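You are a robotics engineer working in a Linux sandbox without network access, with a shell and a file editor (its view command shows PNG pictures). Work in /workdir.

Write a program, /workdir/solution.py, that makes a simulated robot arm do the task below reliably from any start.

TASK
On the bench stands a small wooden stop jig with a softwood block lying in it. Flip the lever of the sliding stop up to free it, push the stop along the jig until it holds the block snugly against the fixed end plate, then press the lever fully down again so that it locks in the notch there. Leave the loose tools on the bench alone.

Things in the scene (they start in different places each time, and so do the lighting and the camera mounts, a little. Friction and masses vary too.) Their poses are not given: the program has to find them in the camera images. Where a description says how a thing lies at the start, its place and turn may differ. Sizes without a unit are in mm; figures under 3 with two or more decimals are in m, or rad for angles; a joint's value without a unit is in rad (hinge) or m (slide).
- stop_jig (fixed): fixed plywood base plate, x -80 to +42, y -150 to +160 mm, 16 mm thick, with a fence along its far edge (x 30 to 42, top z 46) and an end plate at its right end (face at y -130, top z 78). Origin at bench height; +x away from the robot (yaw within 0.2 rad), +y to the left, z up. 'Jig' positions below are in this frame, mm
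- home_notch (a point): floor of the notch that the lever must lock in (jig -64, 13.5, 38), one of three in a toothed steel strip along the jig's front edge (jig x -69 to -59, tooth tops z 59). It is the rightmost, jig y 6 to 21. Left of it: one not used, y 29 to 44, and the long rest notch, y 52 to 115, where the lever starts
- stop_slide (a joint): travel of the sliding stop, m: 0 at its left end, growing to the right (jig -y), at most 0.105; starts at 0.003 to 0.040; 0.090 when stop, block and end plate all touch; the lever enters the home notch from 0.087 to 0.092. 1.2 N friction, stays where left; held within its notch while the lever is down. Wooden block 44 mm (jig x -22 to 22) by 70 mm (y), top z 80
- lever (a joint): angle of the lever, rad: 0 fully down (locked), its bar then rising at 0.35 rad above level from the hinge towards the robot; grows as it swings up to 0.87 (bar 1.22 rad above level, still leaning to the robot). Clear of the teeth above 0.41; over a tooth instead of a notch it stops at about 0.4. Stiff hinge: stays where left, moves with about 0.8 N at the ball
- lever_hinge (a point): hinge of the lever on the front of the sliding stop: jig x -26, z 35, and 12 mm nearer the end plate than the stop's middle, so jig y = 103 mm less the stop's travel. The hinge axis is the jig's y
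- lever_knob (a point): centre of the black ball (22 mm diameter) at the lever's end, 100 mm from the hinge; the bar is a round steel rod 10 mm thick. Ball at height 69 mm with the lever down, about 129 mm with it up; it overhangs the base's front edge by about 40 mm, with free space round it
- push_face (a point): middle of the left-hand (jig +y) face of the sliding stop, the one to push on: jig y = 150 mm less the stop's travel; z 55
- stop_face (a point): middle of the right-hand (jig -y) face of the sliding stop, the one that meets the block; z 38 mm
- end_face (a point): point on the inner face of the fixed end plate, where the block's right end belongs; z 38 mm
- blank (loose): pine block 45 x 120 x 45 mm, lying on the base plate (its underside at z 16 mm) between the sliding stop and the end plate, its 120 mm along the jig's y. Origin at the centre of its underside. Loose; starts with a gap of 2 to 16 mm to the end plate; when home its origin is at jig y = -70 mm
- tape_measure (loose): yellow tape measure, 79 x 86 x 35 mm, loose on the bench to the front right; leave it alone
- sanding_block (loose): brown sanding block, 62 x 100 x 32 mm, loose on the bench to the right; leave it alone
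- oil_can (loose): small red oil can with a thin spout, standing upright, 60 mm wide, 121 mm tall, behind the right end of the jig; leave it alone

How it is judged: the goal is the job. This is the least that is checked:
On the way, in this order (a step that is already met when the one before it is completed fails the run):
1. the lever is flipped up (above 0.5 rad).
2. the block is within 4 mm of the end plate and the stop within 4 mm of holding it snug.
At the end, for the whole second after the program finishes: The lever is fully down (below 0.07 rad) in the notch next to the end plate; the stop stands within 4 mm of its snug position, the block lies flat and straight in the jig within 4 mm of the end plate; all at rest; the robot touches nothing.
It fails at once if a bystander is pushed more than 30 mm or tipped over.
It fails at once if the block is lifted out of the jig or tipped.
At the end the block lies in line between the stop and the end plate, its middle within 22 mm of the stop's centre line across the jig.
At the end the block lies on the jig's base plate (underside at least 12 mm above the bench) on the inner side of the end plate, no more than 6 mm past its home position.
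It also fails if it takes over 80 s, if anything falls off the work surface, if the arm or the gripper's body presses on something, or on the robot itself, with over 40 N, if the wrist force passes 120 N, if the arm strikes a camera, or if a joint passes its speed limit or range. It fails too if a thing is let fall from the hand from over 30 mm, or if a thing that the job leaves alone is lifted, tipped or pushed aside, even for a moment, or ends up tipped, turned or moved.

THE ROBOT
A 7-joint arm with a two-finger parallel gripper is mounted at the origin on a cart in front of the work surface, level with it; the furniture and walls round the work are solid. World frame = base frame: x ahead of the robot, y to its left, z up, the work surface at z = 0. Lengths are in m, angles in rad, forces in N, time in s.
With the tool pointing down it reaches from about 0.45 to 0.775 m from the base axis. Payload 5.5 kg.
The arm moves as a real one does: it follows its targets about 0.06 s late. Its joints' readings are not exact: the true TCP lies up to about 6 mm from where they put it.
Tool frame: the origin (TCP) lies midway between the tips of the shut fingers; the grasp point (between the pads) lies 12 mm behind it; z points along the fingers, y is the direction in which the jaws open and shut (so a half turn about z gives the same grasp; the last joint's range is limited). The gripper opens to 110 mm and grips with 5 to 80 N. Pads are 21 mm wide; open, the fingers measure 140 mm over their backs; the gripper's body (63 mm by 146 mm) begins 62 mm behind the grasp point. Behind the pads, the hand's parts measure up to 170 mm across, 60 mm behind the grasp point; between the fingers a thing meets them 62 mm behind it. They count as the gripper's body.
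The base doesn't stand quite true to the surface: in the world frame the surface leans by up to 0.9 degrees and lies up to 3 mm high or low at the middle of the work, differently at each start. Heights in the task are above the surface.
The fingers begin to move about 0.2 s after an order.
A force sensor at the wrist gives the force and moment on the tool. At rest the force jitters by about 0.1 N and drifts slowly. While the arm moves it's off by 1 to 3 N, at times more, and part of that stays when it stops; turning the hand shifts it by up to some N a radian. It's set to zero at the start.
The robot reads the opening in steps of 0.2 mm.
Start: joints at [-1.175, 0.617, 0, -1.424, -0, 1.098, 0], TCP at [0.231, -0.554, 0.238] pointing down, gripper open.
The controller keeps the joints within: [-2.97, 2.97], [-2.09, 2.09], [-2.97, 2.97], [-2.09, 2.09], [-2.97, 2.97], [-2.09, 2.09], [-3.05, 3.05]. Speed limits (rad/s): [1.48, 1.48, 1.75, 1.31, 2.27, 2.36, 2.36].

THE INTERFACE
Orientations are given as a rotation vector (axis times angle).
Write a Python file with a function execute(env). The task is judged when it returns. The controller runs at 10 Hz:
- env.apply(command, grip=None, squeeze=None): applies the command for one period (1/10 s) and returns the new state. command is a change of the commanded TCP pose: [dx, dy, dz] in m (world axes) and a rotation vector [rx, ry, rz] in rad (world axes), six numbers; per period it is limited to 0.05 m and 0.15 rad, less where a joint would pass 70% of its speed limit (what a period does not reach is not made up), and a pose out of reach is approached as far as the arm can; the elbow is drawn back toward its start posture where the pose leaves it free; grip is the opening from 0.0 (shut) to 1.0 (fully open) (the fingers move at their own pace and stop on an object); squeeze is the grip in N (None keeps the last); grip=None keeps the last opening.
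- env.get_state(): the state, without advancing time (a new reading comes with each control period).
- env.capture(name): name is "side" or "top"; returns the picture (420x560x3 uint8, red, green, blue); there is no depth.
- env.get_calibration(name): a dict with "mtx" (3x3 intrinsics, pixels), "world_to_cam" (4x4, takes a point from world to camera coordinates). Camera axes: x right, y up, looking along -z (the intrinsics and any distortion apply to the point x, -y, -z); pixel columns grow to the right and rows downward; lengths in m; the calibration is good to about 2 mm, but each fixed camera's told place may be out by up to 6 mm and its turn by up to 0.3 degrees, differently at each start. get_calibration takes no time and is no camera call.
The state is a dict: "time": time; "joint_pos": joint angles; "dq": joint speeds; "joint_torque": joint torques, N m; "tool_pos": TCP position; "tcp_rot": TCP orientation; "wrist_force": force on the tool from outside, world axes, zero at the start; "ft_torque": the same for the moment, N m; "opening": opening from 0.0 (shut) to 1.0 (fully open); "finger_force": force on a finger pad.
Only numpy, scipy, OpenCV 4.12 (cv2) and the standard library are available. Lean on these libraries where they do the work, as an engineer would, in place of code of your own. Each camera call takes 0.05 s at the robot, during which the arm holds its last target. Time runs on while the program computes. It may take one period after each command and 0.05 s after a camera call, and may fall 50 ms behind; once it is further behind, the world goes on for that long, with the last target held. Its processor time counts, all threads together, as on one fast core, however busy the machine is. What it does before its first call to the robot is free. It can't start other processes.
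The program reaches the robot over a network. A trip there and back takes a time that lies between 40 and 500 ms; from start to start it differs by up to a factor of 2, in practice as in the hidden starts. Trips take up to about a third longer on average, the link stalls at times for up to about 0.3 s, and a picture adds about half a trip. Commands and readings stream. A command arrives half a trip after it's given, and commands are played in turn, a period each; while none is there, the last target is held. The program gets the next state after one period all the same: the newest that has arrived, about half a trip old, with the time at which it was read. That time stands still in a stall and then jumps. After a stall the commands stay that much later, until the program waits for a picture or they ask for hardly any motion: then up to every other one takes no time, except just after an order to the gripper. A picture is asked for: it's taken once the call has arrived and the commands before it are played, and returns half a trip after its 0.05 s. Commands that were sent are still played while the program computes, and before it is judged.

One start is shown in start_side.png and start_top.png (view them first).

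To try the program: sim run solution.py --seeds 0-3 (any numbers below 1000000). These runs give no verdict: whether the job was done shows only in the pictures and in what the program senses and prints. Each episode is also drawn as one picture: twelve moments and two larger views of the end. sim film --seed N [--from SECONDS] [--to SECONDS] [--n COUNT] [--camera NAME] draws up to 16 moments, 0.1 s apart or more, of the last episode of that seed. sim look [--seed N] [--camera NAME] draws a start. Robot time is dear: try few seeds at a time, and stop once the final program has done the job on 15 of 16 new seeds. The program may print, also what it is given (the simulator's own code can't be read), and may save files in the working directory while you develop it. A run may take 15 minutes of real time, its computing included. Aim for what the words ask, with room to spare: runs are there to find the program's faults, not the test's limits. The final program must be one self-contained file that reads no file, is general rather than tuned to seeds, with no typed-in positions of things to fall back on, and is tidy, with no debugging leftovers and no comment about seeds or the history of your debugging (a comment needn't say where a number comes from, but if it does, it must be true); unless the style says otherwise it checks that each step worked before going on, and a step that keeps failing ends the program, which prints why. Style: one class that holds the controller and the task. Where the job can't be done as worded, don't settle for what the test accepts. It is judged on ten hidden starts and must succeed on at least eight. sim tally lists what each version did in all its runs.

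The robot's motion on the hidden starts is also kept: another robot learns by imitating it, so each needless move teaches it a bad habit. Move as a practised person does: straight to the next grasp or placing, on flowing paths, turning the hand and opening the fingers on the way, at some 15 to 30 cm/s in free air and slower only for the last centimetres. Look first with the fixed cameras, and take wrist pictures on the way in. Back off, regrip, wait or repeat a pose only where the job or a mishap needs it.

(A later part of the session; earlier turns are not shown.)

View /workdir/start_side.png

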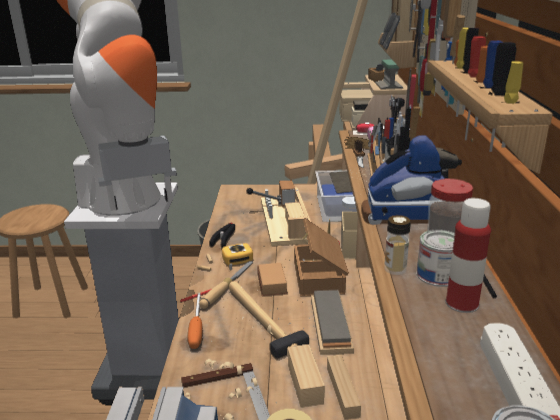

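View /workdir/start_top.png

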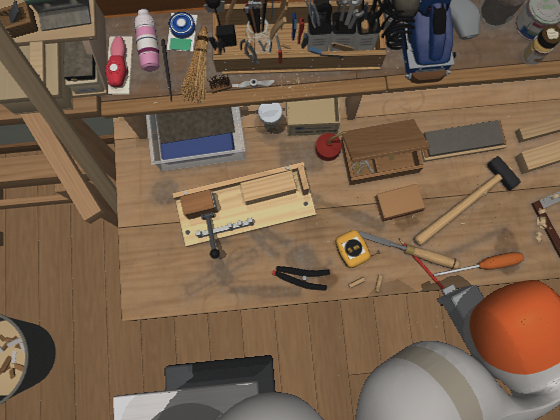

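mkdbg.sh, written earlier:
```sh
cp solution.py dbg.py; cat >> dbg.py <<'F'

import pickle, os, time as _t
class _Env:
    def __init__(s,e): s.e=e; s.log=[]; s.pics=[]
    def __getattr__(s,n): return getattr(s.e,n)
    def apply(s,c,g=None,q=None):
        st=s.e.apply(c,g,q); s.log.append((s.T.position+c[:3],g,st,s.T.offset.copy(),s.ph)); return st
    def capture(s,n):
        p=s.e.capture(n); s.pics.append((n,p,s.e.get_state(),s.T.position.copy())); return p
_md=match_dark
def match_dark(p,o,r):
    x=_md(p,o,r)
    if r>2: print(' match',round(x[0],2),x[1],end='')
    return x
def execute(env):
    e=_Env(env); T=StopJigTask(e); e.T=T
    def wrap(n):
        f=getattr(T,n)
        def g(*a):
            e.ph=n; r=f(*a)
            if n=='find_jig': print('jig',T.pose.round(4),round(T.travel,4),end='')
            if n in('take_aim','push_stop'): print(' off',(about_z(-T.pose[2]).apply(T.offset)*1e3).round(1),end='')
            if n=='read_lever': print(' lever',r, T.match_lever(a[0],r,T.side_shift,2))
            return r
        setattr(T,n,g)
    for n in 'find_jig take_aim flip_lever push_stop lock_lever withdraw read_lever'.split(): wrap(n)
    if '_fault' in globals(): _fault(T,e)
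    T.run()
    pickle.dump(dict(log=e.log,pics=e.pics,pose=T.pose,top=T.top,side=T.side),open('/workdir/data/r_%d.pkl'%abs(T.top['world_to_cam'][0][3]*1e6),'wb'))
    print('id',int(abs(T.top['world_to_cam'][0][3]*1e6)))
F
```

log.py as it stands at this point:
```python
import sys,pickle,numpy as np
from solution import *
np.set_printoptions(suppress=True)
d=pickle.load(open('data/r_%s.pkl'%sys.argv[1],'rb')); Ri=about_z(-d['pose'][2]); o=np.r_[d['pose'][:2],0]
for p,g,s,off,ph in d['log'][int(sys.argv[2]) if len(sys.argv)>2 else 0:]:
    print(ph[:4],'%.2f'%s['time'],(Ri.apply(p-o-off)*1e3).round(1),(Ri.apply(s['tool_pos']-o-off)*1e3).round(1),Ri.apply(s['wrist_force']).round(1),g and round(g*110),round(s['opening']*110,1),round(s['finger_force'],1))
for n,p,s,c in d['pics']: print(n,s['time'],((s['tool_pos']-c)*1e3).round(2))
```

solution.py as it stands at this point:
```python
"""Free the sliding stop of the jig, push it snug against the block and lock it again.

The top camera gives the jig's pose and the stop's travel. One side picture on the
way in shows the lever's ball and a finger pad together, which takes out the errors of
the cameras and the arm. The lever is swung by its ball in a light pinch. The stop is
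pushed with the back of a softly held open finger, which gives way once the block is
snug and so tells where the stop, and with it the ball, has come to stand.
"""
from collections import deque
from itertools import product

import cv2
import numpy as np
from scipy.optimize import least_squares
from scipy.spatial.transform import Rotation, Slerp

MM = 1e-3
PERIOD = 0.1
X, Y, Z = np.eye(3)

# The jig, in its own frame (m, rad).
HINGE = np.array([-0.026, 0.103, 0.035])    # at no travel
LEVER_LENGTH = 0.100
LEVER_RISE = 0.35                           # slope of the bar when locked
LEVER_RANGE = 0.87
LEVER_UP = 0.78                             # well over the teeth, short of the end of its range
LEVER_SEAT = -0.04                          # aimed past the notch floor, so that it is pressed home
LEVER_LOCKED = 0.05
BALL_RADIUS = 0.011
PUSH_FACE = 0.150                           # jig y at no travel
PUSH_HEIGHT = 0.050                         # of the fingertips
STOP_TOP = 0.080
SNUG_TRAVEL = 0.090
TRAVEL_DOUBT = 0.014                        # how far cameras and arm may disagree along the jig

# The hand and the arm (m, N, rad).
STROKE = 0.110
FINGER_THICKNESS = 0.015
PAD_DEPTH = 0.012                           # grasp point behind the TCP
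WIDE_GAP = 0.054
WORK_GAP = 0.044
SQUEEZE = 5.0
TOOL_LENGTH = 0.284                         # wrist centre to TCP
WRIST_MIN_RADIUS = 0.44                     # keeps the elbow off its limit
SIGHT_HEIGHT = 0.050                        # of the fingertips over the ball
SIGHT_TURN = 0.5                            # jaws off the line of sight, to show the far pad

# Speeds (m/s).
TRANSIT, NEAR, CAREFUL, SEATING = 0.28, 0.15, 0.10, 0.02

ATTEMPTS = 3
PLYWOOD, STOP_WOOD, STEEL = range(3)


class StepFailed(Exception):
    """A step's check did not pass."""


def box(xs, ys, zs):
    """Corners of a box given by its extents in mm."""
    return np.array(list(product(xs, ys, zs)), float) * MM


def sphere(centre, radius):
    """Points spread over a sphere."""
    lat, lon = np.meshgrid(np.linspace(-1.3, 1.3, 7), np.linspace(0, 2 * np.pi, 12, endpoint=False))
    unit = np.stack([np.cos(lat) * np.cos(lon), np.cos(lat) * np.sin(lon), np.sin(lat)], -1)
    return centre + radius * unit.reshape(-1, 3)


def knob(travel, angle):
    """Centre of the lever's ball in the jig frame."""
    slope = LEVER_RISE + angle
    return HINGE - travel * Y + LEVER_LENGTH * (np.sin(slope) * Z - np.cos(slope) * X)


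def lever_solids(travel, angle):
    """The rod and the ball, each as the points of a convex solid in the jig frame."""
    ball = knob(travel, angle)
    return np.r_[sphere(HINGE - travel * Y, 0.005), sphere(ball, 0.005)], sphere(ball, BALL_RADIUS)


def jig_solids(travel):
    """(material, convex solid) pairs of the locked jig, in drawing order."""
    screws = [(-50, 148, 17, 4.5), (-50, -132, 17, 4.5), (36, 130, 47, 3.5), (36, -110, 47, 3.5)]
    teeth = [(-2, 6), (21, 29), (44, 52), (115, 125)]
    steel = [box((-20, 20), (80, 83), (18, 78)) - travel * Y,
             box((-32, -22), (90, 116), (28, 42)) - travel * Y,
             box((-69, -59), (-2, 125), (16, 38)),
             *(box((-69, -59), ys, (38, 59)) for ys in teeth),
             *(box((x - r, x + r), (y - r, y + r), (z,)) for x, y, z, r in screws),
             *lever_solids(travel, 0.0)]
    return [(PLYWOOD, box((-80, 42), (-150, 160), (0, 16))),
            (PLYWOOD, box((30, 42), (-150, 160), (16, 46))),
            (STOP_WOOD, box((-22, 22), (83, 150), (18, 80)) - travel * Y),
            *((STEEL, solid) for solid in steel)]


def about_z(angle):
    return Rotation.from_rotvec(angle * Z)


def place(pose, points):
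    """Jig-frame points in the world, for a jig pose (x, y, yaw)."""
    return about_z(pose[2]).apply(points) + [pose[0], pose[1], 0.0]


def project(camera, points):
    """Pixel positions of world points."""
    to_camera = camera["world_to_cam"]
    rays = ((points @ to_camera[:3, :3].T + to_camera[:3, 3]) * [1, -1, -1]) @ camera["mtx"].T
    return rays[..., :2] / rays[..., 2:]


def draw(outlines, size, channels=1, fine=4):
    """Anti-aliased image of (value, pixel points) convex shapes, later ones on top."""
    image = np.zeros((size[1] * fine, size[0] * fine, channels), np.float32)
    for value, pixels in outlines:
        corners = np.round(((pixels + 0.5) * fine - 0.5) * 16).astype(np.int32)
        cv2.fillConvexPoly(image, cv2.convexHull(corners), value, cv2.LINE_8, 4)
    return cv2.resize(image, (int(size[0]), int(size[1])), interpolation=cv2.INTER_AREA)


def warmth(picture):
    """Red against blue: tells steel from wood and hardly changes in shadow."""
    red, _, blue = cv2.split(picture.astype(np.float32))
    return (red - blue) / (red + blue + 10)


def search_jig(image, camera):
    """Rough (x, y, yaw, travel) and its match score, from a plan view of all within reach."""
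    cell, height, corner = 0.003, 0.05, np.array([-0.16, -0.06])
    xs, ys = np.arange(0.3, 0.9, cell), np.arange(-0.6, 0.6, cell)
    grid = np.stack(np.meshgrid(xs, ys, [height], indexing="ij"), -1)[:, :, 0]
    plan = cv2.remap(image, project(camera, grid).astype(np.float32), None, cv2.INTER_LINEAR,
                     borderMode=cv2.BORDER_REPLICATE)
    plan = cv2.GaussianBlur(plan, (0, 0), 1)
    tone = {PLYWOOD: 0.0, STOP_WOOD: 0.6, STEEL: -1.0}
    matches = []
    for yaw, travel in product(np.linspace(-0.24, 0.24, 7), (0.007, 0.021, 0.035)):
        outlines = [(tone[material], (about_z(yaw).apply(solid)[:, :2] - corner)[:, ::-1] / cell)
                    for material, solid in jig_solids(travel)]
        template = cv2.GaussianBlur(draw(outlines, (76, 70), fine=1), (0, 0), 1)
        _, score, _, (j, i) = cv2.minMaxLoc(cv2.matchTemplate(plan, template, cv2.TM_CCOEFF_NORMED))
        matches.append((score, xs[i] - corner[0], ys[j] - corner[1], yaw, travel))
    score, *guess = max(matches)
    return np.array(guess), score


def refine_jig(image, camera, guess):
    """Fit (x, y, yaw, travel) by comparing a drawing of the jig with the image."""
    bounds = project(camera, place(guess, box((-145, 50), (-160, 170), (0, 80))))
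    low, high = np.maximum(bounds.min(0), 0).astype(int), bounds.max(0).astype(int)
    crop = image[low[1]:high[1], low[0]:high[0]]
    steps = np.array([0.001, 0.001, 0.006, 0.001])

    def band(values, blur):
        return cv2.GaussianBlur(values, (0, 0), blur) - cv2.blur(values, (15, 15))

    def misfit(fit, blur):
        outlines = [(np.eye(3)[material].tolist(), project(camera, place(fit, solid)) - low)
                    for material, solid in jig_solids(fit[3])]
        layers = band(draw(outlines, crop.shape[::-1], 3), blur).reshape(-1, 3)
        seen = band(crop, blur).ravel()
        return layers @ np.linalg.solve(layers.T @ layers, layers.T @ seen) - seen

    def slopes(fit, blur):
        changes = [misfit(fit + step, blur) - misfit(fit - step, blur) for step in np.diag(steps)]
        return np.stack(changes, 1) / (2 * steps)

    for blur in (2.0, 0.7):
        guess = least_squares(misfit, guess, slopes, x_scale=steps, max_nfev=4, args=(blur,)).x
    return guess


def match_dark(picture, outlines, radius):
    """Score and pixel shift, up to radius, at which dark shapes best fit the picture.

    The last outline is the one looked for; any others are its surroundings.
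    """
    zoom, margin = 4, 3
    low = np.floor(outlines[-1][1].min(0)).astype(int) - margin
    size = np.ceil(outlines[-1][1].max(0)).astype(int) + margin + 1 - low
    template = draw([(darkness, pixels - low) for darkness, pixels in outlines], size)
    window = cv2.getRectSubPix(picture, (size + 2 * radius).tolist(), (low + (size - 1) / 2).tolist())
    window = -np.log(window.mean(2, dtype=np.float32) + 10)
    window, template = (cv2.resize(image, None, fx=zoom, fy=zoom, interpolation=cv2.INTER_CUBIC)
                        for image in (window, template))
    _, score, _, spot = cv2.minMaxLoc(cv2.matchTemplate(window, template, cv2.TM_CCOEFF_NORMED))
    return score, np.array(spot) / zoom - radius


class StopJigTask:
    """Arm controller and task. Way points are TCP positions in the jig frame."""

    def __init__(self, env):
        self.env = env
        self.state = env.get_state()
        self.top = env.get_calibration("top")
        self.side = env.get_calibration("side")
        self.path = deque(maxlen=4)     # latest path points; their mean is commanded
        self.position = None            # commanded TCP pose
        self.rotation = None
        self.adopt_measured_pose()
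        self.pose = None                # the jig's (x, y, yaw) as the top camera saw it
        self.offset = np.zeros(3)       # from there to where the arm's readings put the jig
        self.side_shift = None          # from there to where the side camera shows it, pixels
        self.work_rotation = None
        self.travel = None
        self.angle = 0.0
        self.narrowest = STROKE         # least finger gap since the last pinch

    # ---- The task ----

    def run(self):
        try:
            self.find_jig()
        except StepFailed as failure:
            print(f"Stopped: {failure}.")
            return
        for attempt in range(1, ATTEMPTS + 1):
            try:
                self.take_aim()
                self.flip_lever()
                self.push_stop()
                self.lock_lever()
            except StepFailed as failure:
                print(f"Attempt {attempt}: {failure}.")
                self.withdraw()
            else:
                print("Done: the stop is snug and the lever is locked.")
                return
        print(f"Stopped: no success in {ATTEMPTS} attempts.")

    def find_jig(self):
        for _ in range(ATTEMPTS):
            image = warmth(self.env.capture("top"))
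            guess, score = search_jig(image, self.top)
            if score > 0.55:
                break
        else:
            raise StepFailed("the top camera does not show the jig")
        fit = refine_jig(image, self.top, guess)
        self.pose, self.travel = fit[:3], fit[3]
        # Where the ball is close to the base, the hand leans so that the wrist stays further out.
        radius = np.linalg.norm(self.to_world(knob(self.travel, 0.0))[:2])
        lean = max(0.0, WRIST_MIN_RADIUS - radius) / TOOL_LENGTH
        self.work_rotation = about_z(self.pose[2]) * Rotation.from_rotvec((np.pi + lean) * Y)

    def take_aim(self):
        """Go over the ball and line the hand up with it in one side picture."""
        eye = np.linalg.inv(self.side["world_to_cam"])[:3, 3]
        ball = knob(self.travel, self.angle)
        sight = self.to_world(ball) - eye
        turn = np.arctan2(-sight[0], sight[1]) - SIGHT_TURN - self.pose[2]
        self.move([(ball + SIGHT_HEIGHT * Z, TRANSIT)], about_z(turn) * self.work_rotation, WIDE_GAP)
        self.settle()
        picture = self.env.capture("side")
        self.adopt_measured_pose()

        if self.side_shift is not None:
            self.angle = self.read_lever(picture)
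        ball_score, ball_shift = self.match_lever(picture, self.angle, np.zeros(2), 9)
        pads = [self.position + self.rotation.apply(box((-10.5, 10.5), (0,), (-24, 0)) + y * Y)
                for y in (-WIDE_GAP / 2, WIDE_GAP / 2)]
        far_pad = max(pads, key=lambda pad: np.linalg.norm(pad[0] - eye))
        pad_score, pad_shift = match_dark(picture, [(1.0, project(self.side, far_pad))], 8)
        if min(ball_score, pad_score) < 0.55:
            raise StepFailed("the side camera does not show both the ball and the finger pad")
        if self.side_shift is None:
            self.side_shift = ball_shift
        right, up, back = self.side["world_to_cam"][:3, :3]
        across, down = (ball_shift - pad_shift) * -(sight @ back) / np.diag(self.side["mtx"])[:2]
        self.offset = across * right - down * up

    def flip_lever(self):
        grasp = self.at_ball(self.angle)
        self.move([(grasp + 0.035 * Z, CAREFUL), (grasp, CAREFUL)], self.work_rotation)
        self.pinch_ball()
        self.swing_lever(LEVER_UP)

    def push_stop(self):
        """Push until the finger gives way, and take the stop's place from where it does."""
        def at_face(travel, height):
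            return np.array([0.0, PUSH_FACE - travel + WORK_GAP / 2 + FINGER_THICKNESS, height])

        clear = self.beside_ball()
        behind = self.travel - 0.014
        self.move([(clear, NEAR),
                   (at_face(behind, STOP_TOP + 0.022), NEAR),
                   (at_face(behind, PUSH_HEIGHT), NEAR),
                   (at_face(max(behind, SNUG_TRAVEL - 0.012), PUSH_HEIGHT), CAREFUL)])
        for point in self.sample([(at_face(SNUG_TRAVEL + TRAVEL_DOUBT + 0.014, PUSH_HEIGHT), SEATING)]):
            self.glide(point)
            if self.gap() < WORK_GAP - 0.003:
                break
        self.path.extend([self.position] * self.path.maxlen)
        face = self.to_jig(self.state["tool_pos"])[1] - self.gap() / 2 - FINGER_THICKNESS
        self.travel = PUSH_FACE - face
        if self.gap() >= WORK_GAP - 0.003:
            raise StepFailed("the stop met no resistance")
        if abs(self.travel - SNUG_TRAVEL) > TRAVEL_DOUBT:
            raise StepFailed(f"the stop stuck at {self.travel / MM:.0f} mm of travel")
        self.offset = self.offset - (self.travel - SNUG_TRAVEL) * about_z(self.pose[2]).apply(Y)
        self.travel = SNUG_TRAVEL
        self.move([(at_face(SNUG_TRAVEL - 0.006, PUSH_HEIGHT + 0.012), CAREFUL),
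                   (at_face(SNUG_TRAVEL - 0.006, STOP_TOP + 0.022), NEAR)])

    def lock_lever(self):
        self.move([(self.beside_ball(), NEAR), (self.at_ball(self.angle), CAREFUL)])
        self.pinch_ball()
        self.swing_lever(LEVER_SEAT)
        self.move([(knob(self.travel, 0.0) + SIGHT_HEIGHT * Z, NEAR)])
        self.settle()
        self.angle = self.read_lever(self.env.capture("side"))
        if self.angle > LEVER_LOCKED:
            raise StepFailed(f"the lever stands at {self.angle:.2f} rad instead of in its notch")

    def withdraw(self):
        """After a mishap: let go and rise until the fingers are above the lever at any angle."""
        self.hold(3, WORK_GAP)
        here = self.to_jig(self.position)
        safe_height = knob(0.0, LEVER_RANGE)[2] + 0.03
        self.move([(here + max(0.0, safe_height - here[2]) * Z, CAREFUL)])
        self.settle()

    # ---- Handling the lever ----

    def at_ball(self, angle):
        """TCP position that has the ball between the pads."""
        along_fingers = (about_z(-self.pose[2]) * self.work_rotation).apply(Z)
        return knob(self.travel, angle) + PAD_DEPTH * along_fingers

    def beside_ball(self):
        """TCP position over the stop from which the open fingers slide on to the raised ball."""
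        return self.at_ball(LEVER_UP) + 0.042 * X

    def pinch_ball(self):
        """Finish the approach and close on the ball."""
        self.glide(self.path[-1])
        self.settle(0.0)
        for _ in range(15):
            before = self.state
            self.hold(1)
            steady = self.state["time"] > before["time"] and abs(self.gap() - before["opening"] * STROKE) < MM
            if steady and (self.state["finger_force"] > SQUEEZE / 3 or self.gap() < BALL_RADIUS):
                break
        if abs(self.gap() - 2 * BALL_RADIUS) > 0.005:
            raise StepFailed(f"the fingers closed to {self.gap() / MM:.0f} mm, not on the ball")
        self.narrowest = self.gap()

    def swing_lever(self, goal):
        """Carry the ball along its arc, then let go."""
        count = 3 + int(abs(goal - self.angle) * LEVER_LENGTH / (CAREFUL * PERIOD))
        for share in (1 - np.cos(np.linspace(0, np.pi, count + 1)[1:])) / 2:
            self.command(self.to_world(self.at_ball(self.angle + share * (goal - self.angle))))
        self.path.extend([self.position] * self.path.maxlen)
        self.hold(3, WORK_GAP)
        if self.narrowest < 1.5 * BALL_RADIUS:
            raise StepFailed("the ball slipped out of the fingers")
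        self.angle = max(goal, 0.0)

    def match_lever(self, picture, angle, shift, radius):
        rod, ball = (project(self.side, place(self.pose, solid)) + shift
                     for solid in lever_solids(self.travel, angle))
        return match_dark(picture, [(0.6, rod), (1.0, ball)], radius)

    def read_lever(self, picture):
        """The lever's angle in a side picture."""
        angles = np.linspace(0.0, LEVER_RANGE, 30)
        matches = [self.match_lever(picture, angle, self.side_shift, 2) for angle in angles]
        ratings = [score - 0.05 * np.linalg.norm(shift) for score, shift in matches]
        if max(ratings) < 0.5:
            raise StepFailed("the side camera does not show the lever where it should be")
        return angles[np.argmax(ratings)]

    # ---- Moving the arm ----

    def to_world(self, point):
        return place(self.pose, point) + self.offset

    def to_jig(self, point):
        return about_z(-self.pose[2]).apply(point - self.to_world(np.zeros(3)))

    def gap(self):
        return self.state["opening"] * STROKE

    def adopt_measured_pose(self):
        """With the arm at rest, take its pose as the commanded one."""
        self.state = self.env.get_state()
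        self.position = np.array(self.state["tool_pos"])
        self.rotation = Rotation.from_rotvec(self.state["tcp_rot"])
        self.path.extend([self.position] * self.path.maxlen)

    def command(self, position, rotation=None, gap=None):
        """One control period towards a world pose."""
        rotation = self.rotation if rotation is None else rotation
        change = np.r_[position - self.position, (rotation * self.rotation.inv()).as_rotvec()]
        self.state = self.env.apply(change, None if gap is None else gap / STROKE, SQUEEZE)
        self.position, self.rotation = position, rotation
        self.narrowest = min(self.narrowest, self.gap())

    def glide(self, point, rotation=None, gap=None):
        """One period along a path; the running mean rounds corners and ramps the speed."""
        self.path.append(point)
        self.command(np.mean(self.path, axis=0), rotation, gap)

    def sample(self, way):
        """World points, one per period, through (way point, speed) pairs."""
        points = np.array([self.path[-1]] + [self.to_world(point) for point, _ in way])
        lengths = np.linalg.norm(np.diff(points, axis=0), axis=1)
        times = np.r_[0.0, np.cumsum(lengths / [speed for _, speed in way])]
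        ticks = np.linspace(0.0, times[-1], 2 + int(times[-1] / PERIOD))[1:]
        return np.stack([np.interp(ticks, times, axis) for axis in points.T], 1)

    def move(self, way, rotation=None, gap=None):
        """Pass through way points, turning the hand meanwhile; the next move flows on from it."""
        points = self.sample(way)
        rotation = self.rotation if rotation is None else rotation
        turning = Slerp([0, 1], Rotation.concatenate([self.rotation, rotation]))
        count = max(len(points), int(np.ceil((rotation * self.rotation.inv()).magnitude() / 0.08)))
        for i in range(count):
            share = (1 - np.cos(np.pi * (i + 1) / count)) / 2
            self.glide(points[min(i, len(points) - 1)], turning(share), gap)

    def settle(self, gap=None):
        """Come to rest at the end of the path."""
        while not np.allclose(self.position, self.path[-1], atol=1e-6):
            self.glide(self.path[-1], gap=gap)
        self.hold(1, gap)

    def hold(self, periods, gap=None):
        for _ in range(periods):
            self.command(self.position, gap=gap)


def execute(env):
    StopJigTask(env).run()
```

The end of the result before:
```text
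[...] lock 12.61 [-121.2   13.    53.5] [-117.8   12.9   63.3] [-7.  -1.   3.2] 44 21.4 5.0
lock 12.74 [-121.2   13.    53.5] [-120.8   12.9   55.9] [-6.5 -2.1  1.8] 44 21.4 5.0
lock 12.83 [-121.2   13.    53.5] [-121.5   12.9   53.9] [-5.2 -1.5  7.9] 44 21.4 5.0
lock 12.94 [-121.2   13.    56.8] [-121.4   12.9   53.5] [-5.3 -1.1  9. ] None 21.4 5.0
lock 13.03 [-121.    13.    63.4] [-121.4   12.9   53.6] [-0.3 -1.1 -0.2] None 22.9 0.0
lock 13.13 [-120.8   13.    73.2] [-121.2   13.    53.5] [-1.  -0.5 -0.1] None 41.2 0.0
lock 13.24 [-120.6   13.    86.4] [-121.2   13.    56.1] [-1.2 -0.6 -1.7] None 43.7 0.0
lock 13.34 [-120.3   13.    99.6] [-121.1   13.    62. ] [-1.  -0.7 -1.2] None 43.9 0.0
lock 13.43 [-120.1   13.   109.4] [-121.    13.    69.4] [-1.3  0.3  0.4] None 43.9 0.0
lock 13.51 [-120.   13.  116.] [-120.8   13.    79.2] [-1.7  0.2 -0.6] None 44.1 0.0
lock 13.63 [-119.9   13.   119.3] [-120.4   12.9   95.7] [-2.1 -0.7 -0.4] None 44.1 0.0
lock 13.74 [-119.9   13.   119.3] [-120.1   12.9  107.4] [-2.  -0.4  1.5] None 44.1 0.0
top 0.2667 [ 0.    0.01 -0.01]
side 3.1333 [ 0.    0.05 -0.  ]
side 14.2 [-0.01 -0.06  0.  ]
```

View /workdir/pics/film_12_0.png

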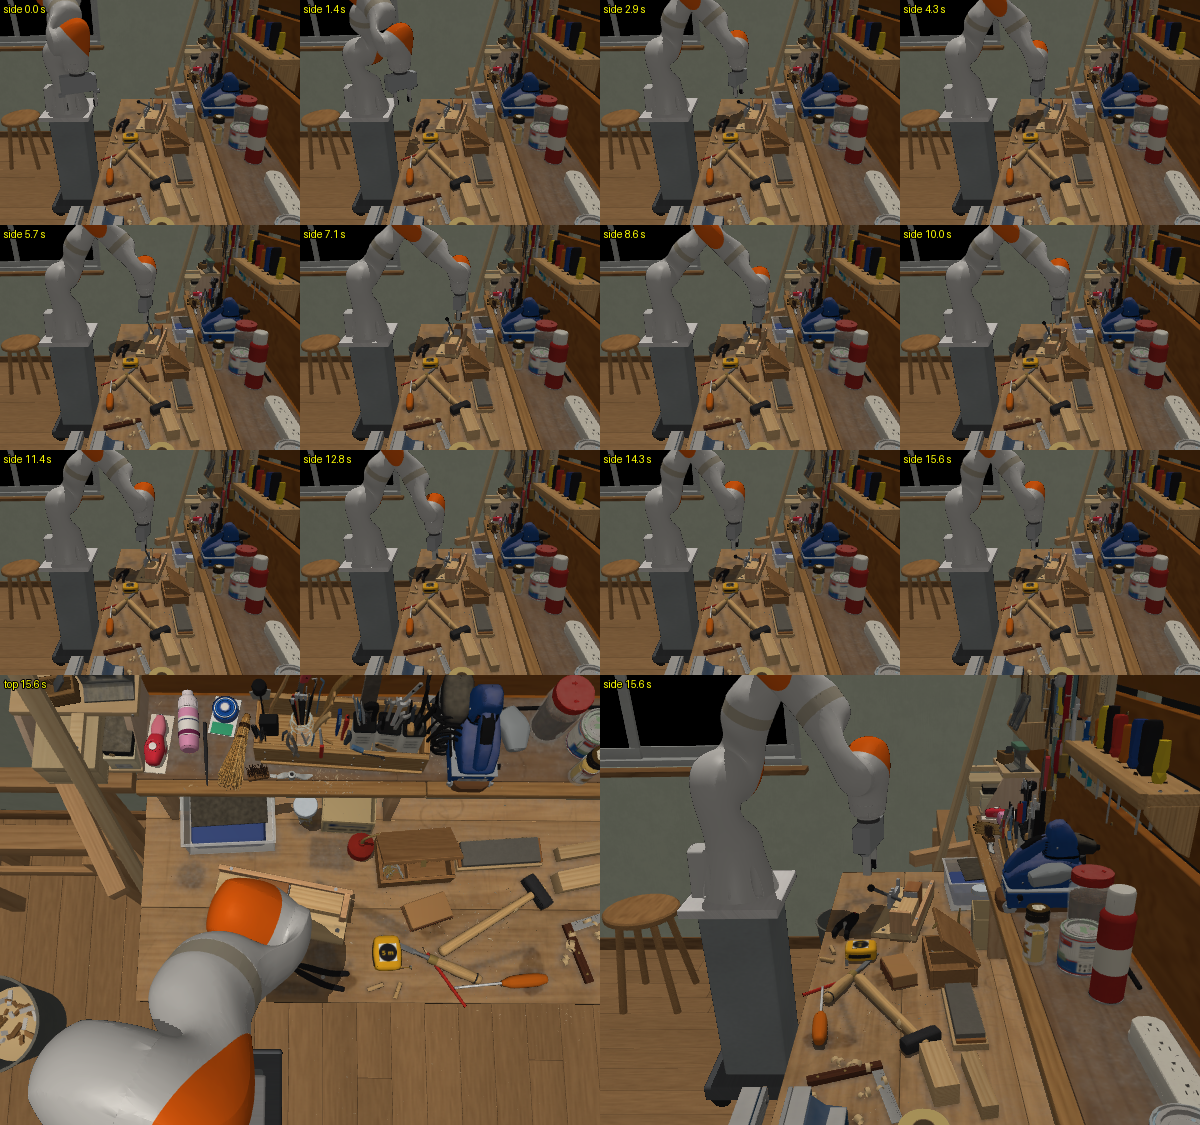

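```bash
cd /workdir; python3 - <<'E'
s=open('solution.py').read()
def r(a,b):
    global s
    assert s.count(a)==1,a
    s=s.replace(a,b)
r("LEVER_SEAT = -0.04 ","LEVER_SEAT = -0.06 ")
r("TRAVEL_DOUBT =","SNUG_BIAS = 0.001                           # the hand leans this far towards the block while locking\nTRAVEL_DOUBT =")
r('''        face = self.to_jig(self.state["tool_pos"])[1] - self.gap() / 2 - FINGER_THICKNESS
        self.travel = PUSH_FACE - face
        if self.gap() >= WORK_GAP - 0.003:
            raise StepFailed("the stop met no resistance")
''','''        face = self.to_jig(self.state["tool_pos"])[1] - self.gap() / 2 - FINGER_THICKNESS
        self.travel = PUSH_FACE - face
''')
r('''                break
        self.path.extend([self.position] * self.path.maxlen)
        face''','''                break
        else:
            raise StepFailed("the push met no resistance")
        self.end_path()
        face''')
r('''        self.offset = self.offset - (self.travel - SNUG_TRAVEL) * about_z(self.pose[2]).apply(Y)
        self.travel = SNUG_TRAVEL
        self.move([(at_face(SNUG_TRAVEL - 0.006, PUSH_HEIGHT + 0.012), CAREFUL),
                   (at_face(SNUG_TRAVEL - 0.006, STOP_TOP + 0.022), NEAR)])
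''','''        self.offset -= (self.travel - SNUG_TRAVEL + SNUG_BIAS) * self.jig_left()
        self.travel = SNUG_TRAVEL
        self.move([(at_face(SNUG_TRAVEL - 0.010, PUSH_HEIGHT), CAREFUL * 0.7),
                   (at_face(SNUG_TRAVEL - 0.010, STOP_TOP + 0.024), NEAR)])
''')
r('''        clear = self.beside_ball()
        behind = self.travel - 0.014
        self.move([(clear, NEAR),''','''        behind = self.travel - 0.014
        self.move([(self.beside_ball(), NEAR),''')
r('''        self.settle(0.0)
        for _ in range(15):
            before = self.state
            self.hold(1)
            steady = self.state["time"] > before["time"] and abs(self.gap() - before["opening"] * STROKE) < MM
            if steady and (self.state["finger_force"] > SQUEEZE / 3 or self.gap() < BALL_RADIUS):
                break
        if abs''','''        self.settle(0.0)
        self.await_fingers()
        slack = self.gap() / 2 - BALL_RADIUS
        side_force = self.state["wrist_force"] @ self.jig_left()
        if slack > 0.002 and abs(side_force) > SQUEEZE:
            # The stop cannot follow, so one finger alone bears on the ball: centre the hand on it.
            self.offset += np.sign(side_force) * slack * self.jig_left()
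            self.move([(self.at_ball(self.angle), CAREFUL)])
            self.settle()
            self.await_fingers(self.gap() - slack)
        if abs''')
r('''    def swing_lever(''','''    def await_fingers(self, below=STROKE):
        """Wait until the closing fingers have stopped, on something or shut, at a gap below the given."""
        for _ in range(15):
            time, gap = self.state["time"], self.gap()
            self.hold(1)
            steady = self.state["time"] > time and abs(self.gap() - gap) < MM
            stopped = self.state["finger_force"] > SQUEEZE / 3 or self.gap() < BALL_RADIUS
            if steady and stopped and self.gap() < below:
                return

    def swing_lever(''')
r('''(goal - self.angle))))
        self.path.extend([self.position] * self.path.maxlen)''','''(goal - self.angle))))
        self.end_path()''')
r('''["tcp_rot"])
        self.path.extend([self.position] * self.path.maxlen)''','''["tcp_rot"])
        self.end_path()

    def end_path(self):
        """Drop what is left of the path; the next one starts at the commanded position."""
        self.path.extend([self.position] * self.path.maxlen)''')
r('''    def gap(self):''','''    def jig_left(self):
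        return about_z(self.pose[2]).apply(Y)

    def gap(self):''')
r('''        self.hold(3, WORK_GAP)
        here''','''        self.end_path()
        self.hold(3, WORK_GAP)
        here''')
open('solution.py','w').write(s)
E
cat >> mkdbg.sh <<'E'
cat >> dbg.py <<'F'
    lk=[s for p,g,s,o,ph in e.log if ph=='lock_lever' and s['finger_force']>4 and s['opening']*110<27]
    Ri=about_z(-T.pose[2])
    print('lock gaps',[round(s['opening']*110,1) for s in lk[-16::3]],'fz',[round(float(s['wrist_force'][2]),1) for s in lk[-4:]],'min push gap',round(min(s['opening'] for p,g,s,o,ph in e.log if ph in('push_stop','lock_lever') and Ri.apply(s['tool_pos']-np.r_[T.pose[:2],0])[0]>-.015)*110,1),'q4',round(min(s['joint_pos'][3] for p,g,s,o,ph in e.log),2))
F
E
sh mkdbg.sh; sim run dbg.py --seeds 1-5
```

```text
seed 1: ran (15.92 s, 0.16 s of it while the program computed)
  peaks (forces smoothed over 0.04 s; joint_speed as a share of its limit): {'wrist_N': 10.6, 'joint_speed': 0.48}
  printed:
    jig [ 0.5756 -0.1389  0.1707] 0.0247 match 0.78 [2.75 1.75] match 0.96 [1.5 1. ] off [ 3.7 -1.6 -2.2] off [ 3.7 -4.7 -2.2] lever 0.0 (0.8342182040214539, array([0.25, 0.25]))
    Done: the stop is snug and the lever is locked.
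    id 241919
    lock gaps [21.4, 21.4, 21.4, 21.4, 21.4, 21.4] fz [1.7, 8.7, 9.9, 9.3] min push gap 28.2 q4 -2.0
seed 2: ran (15.82 s, 0.12 s of it while the program computed)
  peaks (forces smoothed over 0.04 s; joint_speed as a share of its limit): {'wrist_N': 10.04, 'joint_speed': 0.49}
  printed:
    jig [ 0.5322 -0.1638 -0.1724] 0.014 match 0.94 [-1.5  -2.25] match 0.97 [ 0.   -1.75] off [-4.8 -0.3  1.5] off [-4.8  0.3  1.5] lever 0.0 (0.9694666266441345, array([0., 1.]))
    Done: the stop is snug and the lever is locked.
    id 230682
    lock gaps [21.4, 21.4, 21.4, 21.4, 21.4, 21.4] fz [1.5, 9.7, 10.0, 9.5] min push gap 26.2 q4 -2.03
seed 3: ran (15.74 s, 0.12 s of it while the program computed)
  peaks (forces smoothed over 0.04 s; joint_speed as a share of its limit): {'wrist_N': 10.51, 'joint_speed': 0.47}
  printed:
    jig [ 0.5518 -0.1546  0.1256] 0.0357 match 0.95 [1.75 2.25] match 0.98 [1.25 2.  ] off [ 1.5 -0.5 -0.6] off [ 1.5  7.5 -0.6] lever 0.0 (0.965309202671051, array([0. , 0.5]))
    Done: the stop is snug and the lever is locked.
    id 240178
    lock gaps [21.4, 21.4, 21.4, 21.4, 21.4, 21.4] fz [-0.4, 8.1, 7.8, 8.1] min push gap 26.0 q4 -2.02
seed 4: ran (16.29 s, 0.21 s of it while the program computed)
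  peaks (forces smoothed over 0.04 s; joint_speed as a share of its limit): {'wrist_N': 10.71, 'joint_speed': 0.44}
  printed:
    jig [ 0.5827 -0.188  -0.1797] 0.0363 match 0.97 [ 0.75 -1.25] match 0.94 [-1.5  -0.25] off [6.5 2.8 2.9] off [6.5 4.  2.9] lever 0.0 (0.9744362235069275, array([0. , 0.5]))
    Done: the stop is snug and the lever is locked.
    id 238993
    lock gaps [21.4, 21.4, 21.4, 21.4, 21.4, 21.4] fz [3.7, 9.7, 9.8, 10.5] min push gap 24.1 q4 -1.91
seed 5: ran (16.48 s, 0.14 s of it while the program computed)
  peaks (forces smoothed over 0.04 s; joint_speed as a share of its limit): {'wrist_N': 10.11, 'joint_speed': 0.43}
  printed:
    jig [ 0.5665 -0.2254 -0.0981] 0.0065 match 0.87 [-0.75 -2.25] match 0.96 [-1.5  -1.75] off [2.2 0.9 1.4] off [2.2 3.7 1.4] lever 0.0 (0.9126489162445068, array([-0.25,  1.25]))
    Done: the stop is snug and the lever is locked.
    id 239595
    lock gaps [21.4, 21.4, 21.4, 21.4, 21.4, 21.4] fz [2.5, 2.4, 9.1, 8.1] min push gap 24.5 q4 -1.94
seed 1 drawn, picture: /workdir/pics/film_17_1.png
seed 2 drawn, picture: /workdir/pics/film_17_2.png
seed 3 drawn, picture: /workdir/pics/film_17_3.png
seed 4 drawn, picture: /workdir/pics/film_17_4.png
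seed 5 drawn, picture: /workdir/pics/film_17_5.png
5 run
```

```bash
cd /workdir; for i in 241919 240178 238993; do python3 log.py $i | awk '/^lock/' | sed -n '12,36p' | cut -c6-; echo; done | awk 'NR%2==0'; cat > fin.py <<'E'
import sys,pickle
from solution import *
R=[]
for i in sys.argv[1:]:
    d=pickle.load(open('data/r_%s.pkl'%i,'rb')); c=[]
    for n,p,s,_ in (d['pics'][1],d['pics'][-1]):
        o=project(d['side'],place(d['pose'],np.array([-.06,.03,.08]))).astype(int)-[40,40]
        c.append(cv2.resize(p[o[1]:o[1]+80,o[0]:o[0]+80,::-1],None,fx=5,fy=5,interpolation=cv2.INTER_CUBIC))
    R.append(cv2.vconcat(c))
cv2.imwrite('z.png',cv2.hconcat(R))
E
python3 fin.py 241919 230682 240178 238993 239595
```

View /workdir/z.png

```text
11.28 [-66.2  13.  113.4] [-45.5  12.9 113.4] [1.3 1.1 0.2] 0.0 44.1 0.0
11.47 [-68.7  13.  113.4] [-61.9  13.  113.5] [ 0.2  0.8 -0.6] 0.0 44.1 0.0
11.68 [-68.7  13.  113.4] [-68.6  13.  113.5] [-0.2  0.9 -0.2] None 29.9 0.0
11.88 [-68.7  13.  113.4] [-68.7  13.  113.5] [0.6 1.2 0.2] None 21.4 5.0
12.05 [-74.6  13.  110.4] [-68.7  13.  113.5] [0.4 1.2 0.2] None 21.4 5.0
12.24 [-89.4  13.  100.4] [-69.9  12.9 112.9] [1.7 1.1 2.3] None 21.4 5.0
12.47 [-105.6   13.    83.5] [-81.6  12.9 106.1] [0.1 0.6 4.7] None 21.4 5.0
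12.68 [-116.7   13.    65.1] [-98.7  12.8  91.5] [-0.8  0.5  4.7] None 21.4 5.0
12.88 [-121.3   13.    53.2] [-112.6   12.9   73. ] [-0.3 -0.1  1.2] None 21.4 5.0
13.03 [-121.8   13.    51.6] [-118.9   12.9   60. ] [-0.8  0.1  1.7] 44 21.4 5.0
13.22 [-121.8   13.    51.6] [-121.3   12.8   52.4] [2.5 0.8 9.9] 44 21.4 5.0
13.46 [-121.5   13.    61.7] [-121.7   12.9   51.7] [0.6 1.4 0.2] None 30.5 0.0

10.83 [-66.4  13.  113.4] [-39.6  14.1 113.3] [-0.9  0.5 -0.4] 0.0 44.1 0.0
11.00 [-68.8  13.  113.4] [-55.   12.9 113.4] [-0.3 -0.4 -0.7] 0.0 44.1 0.0
11.22 [-68.8  13.  113.4] [-67.3  13.  113.5] [-0.9  0.1  0. ] None 44.1 0.0
11.39 [-68.8  13.  113.4] [-68.8  13.2 113.4] [-0.6  2.7  0.4] None 21.4 5.0
11.62 [-70.3  13.  112.7] [-68.8  13.2 113.4] [-0.8  2.6  0.7] None 21.4 5.0
11.82 [-81.4  13.  106.3] [-68.8  13.2 113.4] [-0.8  2.8  0.3] None 21.4 5.0
11.98 [-97.9  13.   92.6] [-70.5  13.2 112.6] [1.1 3.1 1.5] None 21.4 5.0
12.16 [-112.1   13.    74. ] [-79.3  13.1 107.6] [0.6 2.  0.2] None 21.4 5.0
12.42 [-119.8   13.    57.9] [-100.1   13.    90. ] [0.4 1.6 0.3] None 21.4 5.0
12.63 [-122.    13.    51.6] [-114.2   13.    70. ] [1.1 0.4 0. ] None 21.4 5.0
12.83 [-122.    13.    51.6] [-120.5   13.    55.8] [ 0.9  0.2 -0.4] 44 21.4 5.0
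12.99 [-121.9   13.    55. ] [-121.6   12.9   51.9] [1.8 1.  7.8] None 21.4 5.0

11.34 [-66.2  13.  113.4] [-34.   16.5 113.1] [ 0.6 -1.1 -0.2] 0.0 44.1 0.0
11.55 [-68.7  13.  113.4] [-52.7  12.8 113.4] [-0.2  0.5 -0.3] 0.0 44.1 0.0
11.72 [-68.7  13.  113.4] [-64.1  12.9 113.5] [ 1.1  0.6 -0.2] None 44.1 0.0
11.90 [-68.7  13.  113.4] [-68.7  12.9 113.5] [0.7 1.6 0.3] None 21.2 3.7
12.06 [-70.2  13.  112.7] [-68.7  13.1 113.5] [0.7 2.7 0.7] None 21.4 5.0
12.30 [-81.3  13.  106.3] [-68.7  13.1 113.5] [0.8 2.6 0.8] None 21.4 5.0
12.54 [-97.8  13.   92.6] [-73.5  13.  111. ] [-1.6  1.1  3.4] None 21.4 5.0
12.73 [-112.   13.   74.] [-85.6  12.9 103.2] [-2.2  0.4  5.6] None 21.4 5.0
12.93 [-119.7   13.    57.9] [-101.5   12.8   88.5] [-3.5 -1.7  5.4] None 21.4 5.0
13.15 [-121.8   13.    51.6] [-115.6   12.8   67.7] [-2.8 -1.6  2. ] None 21.4 5.0
13.32 [-121.8   13.    51.6] [-120.2   12.8   57.3] [-2.8 -0.8  3.7] 44 21.4 5.0
13.51 [-121.7   13.    55. ] [-121.5   12.8   52. ] [ 1.3 -0.8  9.8] None 21.4 5.0
```

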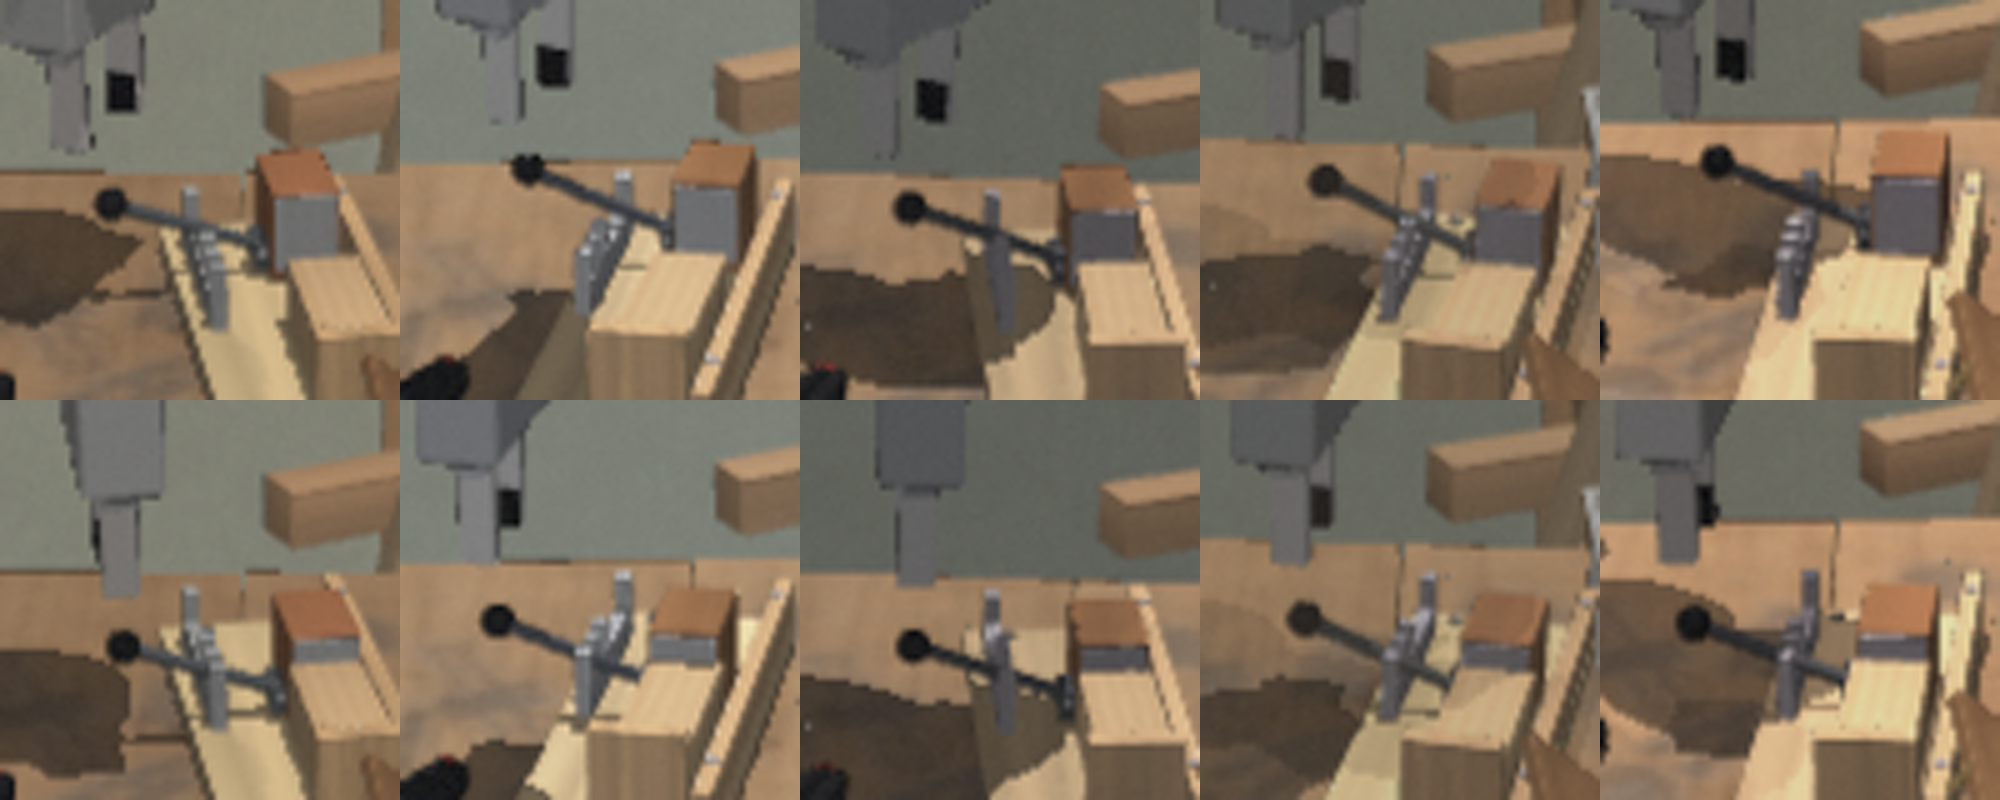

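```bash
cd /workdir; sed -i 's/^SNUG_BIAS = 0.001 /SNUG_BIAS = 0.002 /; s/^TRAVEL_DOUBT = 0.014/TRAVEL_DOUBT = 0.017/; s/^WIDE_GAP = 0.054/WIDE_GAP = 0.058/' solution.py; sh mkdbg.sh; cp dbg.py fault.py; cat >> fault.py <<'E'
def _fault(T,e):
    key=int(abs(T.top['world_to_cam'][0][3]*1e6)); n=[0]
    aim=T.take_aim; push=T.push_stop
    def a():
        aim(); n[0]+=1
        if n[0]==1 and key==239595: T.offset+=.009*T.jig_left(); print('FAULT left')
        if n[0]==1 and key==230682: T.offset+=[-.025,0,0]; print('FAULT miss')
    def p():
        push()
        if n[0]==1 and key==241919: T.offset+=.009*T.jig_left(); print('FAULT drags stop back over tooth')
    T.take_aim=a; T.push_stop=p
E
sim run fault.py --seeds 1-2;  sim run fault.py --seeds 5
```

```text
seed 1: ran (28.19 s, 0.12 s of it while the program computed)
  peaks (forces smoothed over 0.04 s; joint_speed as a share of its limit): {'wrist_N': 11.85, 'joint_speed': 0.49}
  printed:
    jig [ 0.5756 -0.1389  0.1707] 0.0247 match 0.78 [2.75 1.75] match 0.97 [1.5 1. ] off [ 3.7 -1.6 -2.2] off [ 3.7 -5.7 -2.2]FAULT drags stop back over tooth
    Attempt 1: the ball slipped out of the fingers.
     lever 0.42 (0.9486075043678284, array([-0.25,  0.  ]))
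     match 0.95 [2.5  1.75] match 0.96 [1.5 1. ] off [ 2.8 -1.4 -2.1] off [ 2.8 -5.6 -2.1] lever 0.0 (0.8468696475028992, array([0.25, 0.25]))
    Done: the stop is snug and the lever is locked.
    id 241919
    lock gaps [21.4, 21.4, 21.4, 21.4, 21.4, 21.4] fz [8.6, 8.0, 8.3, 9.4] min push gap 29.3 q4 -2.0
seed 2: ran (20.6 s, 0.14 s of it while the program computed)
  peaks (forces smoothed over 0.04 s; joint_speed as a share of its limit): {'wrist_N': 10.71, 'joint_speed': 0.49}
  printed:
    jig [ 0.5322 -0.1638 -0.1724] 0.014 match 0.94 [-1.5  -2.25] match 0.93 [ 0.25 -1.75] off [-5.6 -0.4  1.5]FAULT miss
    Attempt 1: the fingers closed to 0 mm, not on the ball.
     lever 0.0 (0.9418631792068481, array([0., 0.]))
     match 0.94 [-1.5  -2.25] match 0.98 [ 0.   -1.75] off [-4.8 -0.3  1.5] off [-4.8 -0.7  1.5] lever 0.0 (0.9670239686965942, array([0.  , 1.25]))
    Done: the stop is snug and the lever is locked.
    id 230682
    lock gaps [21.4, 21.4, 21.4, 21.4, 21.4, 21.4] fz [2.0, 1.2, 9.5, 9.6] min push gap 26.4 q4 -2.09
seed 1 drawn, picture: /workdir/pics/film_19_1.png
seed 2 drawn, picture: /workdir/pics/film_19_2.png
2 run
seed 5: ran (16.99 s, 0.13 s of it while the program computed)
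  peaks (forces smoothed over 0.04 s; joint_speed as a share of its limit): {'wrist_N': 10.1, 'joint_speed': 0.43}
  printed:
    jig [ 0.5665 -0.2254 -0.0981] 0.0065 match 0.87 [-0.75 -2.25] match 0.97 [-1.75 -1.75] off [3.  1.  1.4]FAULT left
     off [3.  2.8 1.4] lever 0.0 (0.9153028130531311, array([-0.5 ,  1.25]))
    Done: the stop is snug and the lever is locked.
    id 239595
    lock gaps [21.4, 21.4, 21.4, 21.4, 21.4, 21.4] fz [1.3, 8.7, 8.9, 8.7] min push gap 24.1 q4 -1.94
seed 5 drawn, picture: /workdir/pics/film_20_5.png
1 run
```

```bash
cd /workdir; python3 log.py 239595 | awk '/^flip/' | sed -n '8,26p'; for i in 239595 230682; do python3 log.py $i | awk '/^lock/' | sed -n '14,36p' | cut -c6-; echo; done | awk 'NR%2==0'; python3 - <<'E'
import pickle,numpy as np
from solution import *
for i in (239595,230682,241919):
    d=pickle.load(open('data/r_%d.pkl'%i,'rb'))
    print(i,[(ph[:4],round(float(s['joint_pos'][3]),2)) for p,g,s,o,ph in d['log'][:40:3]], 'max dq',np.abs([s['dq'] for p,g,s,o,ph in d['log']]).max(0).round(2))
E
```

```text
flip 4.16 [-119.9   96.5   64. ] [-120.5   94.6   93.1] [-0.5 -0.7 -0.5] None 57.9 0.0
flip 4.27 [-119.9   96.5   59.5] [-120.1   96.    83.7] [-0.2  0.1  0.2] 0.0 57.9 0.0
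flip 4.36 [-119.9   96.5   57.3] [-119.9   96.4   75.6] [ 0.7 -0.2  0.7] 0.0 57.9 0.0
flip 4.45 [-119.9   96.5   57.3] [-120.    96.5   68.2] [0.1 0.5 0.6] 0.0 57.9 0.0
flip 4.54 [-119.9   96.5   57.3] [-120.    96.5   62.7] [-0.7 -0.9 -0.4] None 57.9 0.0
flip 4.66 [-119.9   96.5   57.3] [-120.    96.5   58.4] [ 0.4 -0.6 -0.1] None 57.9 0.0
flip 4.72 [-119.9   96.5   57.3] [-120.    96.5   57.4] [ 0.  -0.6 -0.6] None 46.6 0.0
flip 4.87 [-119.9   96.5   57.3] [-120.1   96.    57.3] [-1.3 -8.  -0.6] None 21.4 5.0
flip 4.96 [-119.9   96.5   57.3] [-120.1   96.    57.3] [-1.  -8.  -0.8] None 21.4 5.0
flip 5.03 [-119.3   96.5   59.1] [-120.1   96.    57.3] [-1.1 -7.9 -0.7] None 21.4 5.0
flip 5.12 [-117.1   96.5   64.2] [-120.1   96.    57.3] [-1.2 -7.9 -0.7] None 21.4 5.0
flip 5.25 [-113.2   96.5   71.9] [-120.1   96.    57.3] [-1.1 -7.7 -0.8] None 21.4 5.0
flip 5.34 [-107.4   96.5   81.1] [-119.9   96.    57.8] [-0.7 -7.6 -1.9] None 21.4 5.0
flip 5.45 [-99.8  96.5  90.4] [-118.6   96.    60.9] [ 0.6 -7.4 -3.5] None 21.4 5.0
flip 5.57 [-91.2  96.5  98.8] [-115.    96.    68.3] [ 2.8 -8.3 -3.6] None 21.4 5.0
flip 5.66 [-82.6  96.5 105.4] [-110.5   96.    76. ] [ 2.  -8.2 -4.7] None 21.4 5.0
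flip 5.74 [-75.3  96.5 110. ] [-105.    96.1   83.8] [ 2.8 -6.  -4.6] None 21.4 5.0
flip 5.86 [-70.4  96.5 112.6] [-95.7  96.1  94.3] [ 2.8 -6.9 -4.1] None 21.4 5.0
flip 5.97 [-68.7  96.5 113.4] [-86.4  96.1 102.4] [ 1.5 -6.8 -5.3] None 21.4 5.0
12.23 [-68.7  13.  113.4] [-53.5  12.8 113.4] [-0.7 -0.5  1.2] 0.0 44.1 0.0
12.47 [-68.7  13.  113.4] [-67.   12.9 113.5] [ 0.1 -0.2 -0.3] None 44.1 0.0
12.67 [-68.7  13.  113.4] [-68.7  13.  113.4] [-0.5 -0.2  0.6] None 21.4 5.0
12.85 [-70.2  13.  112.7] [-68.7  13.  113.5] [-0.4  0.   0.8] None 21.4 5.0
13.07 [-81.3  13.  106.3] [-68.7  13.  113.4] [-0.4 -0.   0.8] None 21.4 5.0
13.26 [-97.8  13.   92.6] [-71.1  13.  112.3] [-0.7 -0.1  3.8] None 21.4 5.0
13.47 [-112.   13.   74.] [-84.3  12.8 104.2] [-3.2 -1.1  7.7] None 21.4 5.0
13.61 [-119.7   13.    57.9] [-95.4  12.8  95. ] [-3.7 -1.1  5.2] None 21.4 5.0
13.86 [-121.8   13.    51.6] [-113.2   12.8   72.2] [-5.3 -2.3  3.9] None 21.4 5.0
14.06 [-121.8   13.    51.6] [-120.5   12.9   56.9] [-5.  -2.2  1.3] 44 21.4 5.0
14.27 [-121.7   13.    55. ] [-121.7   12.9   51.8] [-0.9 -1.2  8.9] None 21.4 5.0

16.03 [-69.   13.  113.4] [-58.9  13.  113.5] [ 0.2 -0.4  0.4] 0.0 44.1 0.0
16.25 [-69.   13.  113.4] [-68.5  13.  113.5] [-0.7  0.1  0.1] None 39.4 0.0
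16.45 [-69.   13.  113.4] [-69.   13.2 113.5] [0.1 3.4 0.6] None 21.4 5.0
16.65 [-74.9  13.  110.4] [-69.   13.2 113.5] [-0.1  3.4  0.9] None 21.4 5.0
16.79 [-89.7  13.  100.4] [-69.3  13.2 113.3] [0.7 3.2 1.7] None 21.4 5.0
17.02 [-105.9   13.    83.5] [-78.4  13.1 108.3] [-0.8  2.6  4.8] None 21.4 5.0
17.19 [-117.    13.    65.1] [-90.7  13.   99.4] [-3.2  1.   5.6] None 21.4 5.0
17.45 [-121.6   13.    53.2] [-110.6   13.    76.8] [-2.2  1.5  1.2] None 21.4 5.0
17.65 [-122.1   13.    51.6] [-119.4   13.    60. ] [-2.8  0.8  2. ] 44 21.4 5.0
17.84 [-122.1   13.    51.6] [-121.8   13.    52.3] [0.3 1.8 9.5] 44 21.4 5.0
18.03 [-121.8   13.    61.8] [-121.9   13.    51.8] [1.3 0.8 1.5] None 22.0 0.3

239595 [('take', -1.42), ('take', -1.44), ('take', -1.56), ('take', -1.71), ('take', -1.81), ('take', -1.89), ('take', -1.93), ('take', -1.94), ('flip', -1.91), ('flip', -1.91), ('flip', -1.91), ('flip', -1.91), ('flip', -1.91), ('flip', -1.91)] max dq [0.55 0.27 0.17 0.57 0.2  0.33 0.53]
230682 [('take', -1.42), ('take', -1.46), ('take', -1.63), ('take', -1.78), ('take', -1.9), ('take', -1.99), ('take', -2.03), ('take', -2.03), ('flip', -2.0), ('flip', -2.01), ('flip', -2.07), ('flip', -2.09), ('flip', -2.09), ('flip', -2.09)] max dq [0.63 0.3  0.24 0.62 0.16 0.33 0.7 ]
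241919 [('take', -1.42), ('take', -1.44), ('take', -1.59), ('take', -1.76), ('take', -1.88), ('take', -1.95), ('take', -2.0), ('take', -1.99), ('flip', -1.97), ('flip', -1.97), ('flip', -1.96), ('flip', -1.96), ('flip', -1.96), ('flip', -1.96)] max dq [0.65 0.27 0.26 0.61 0.31 0.35 1.11]
```

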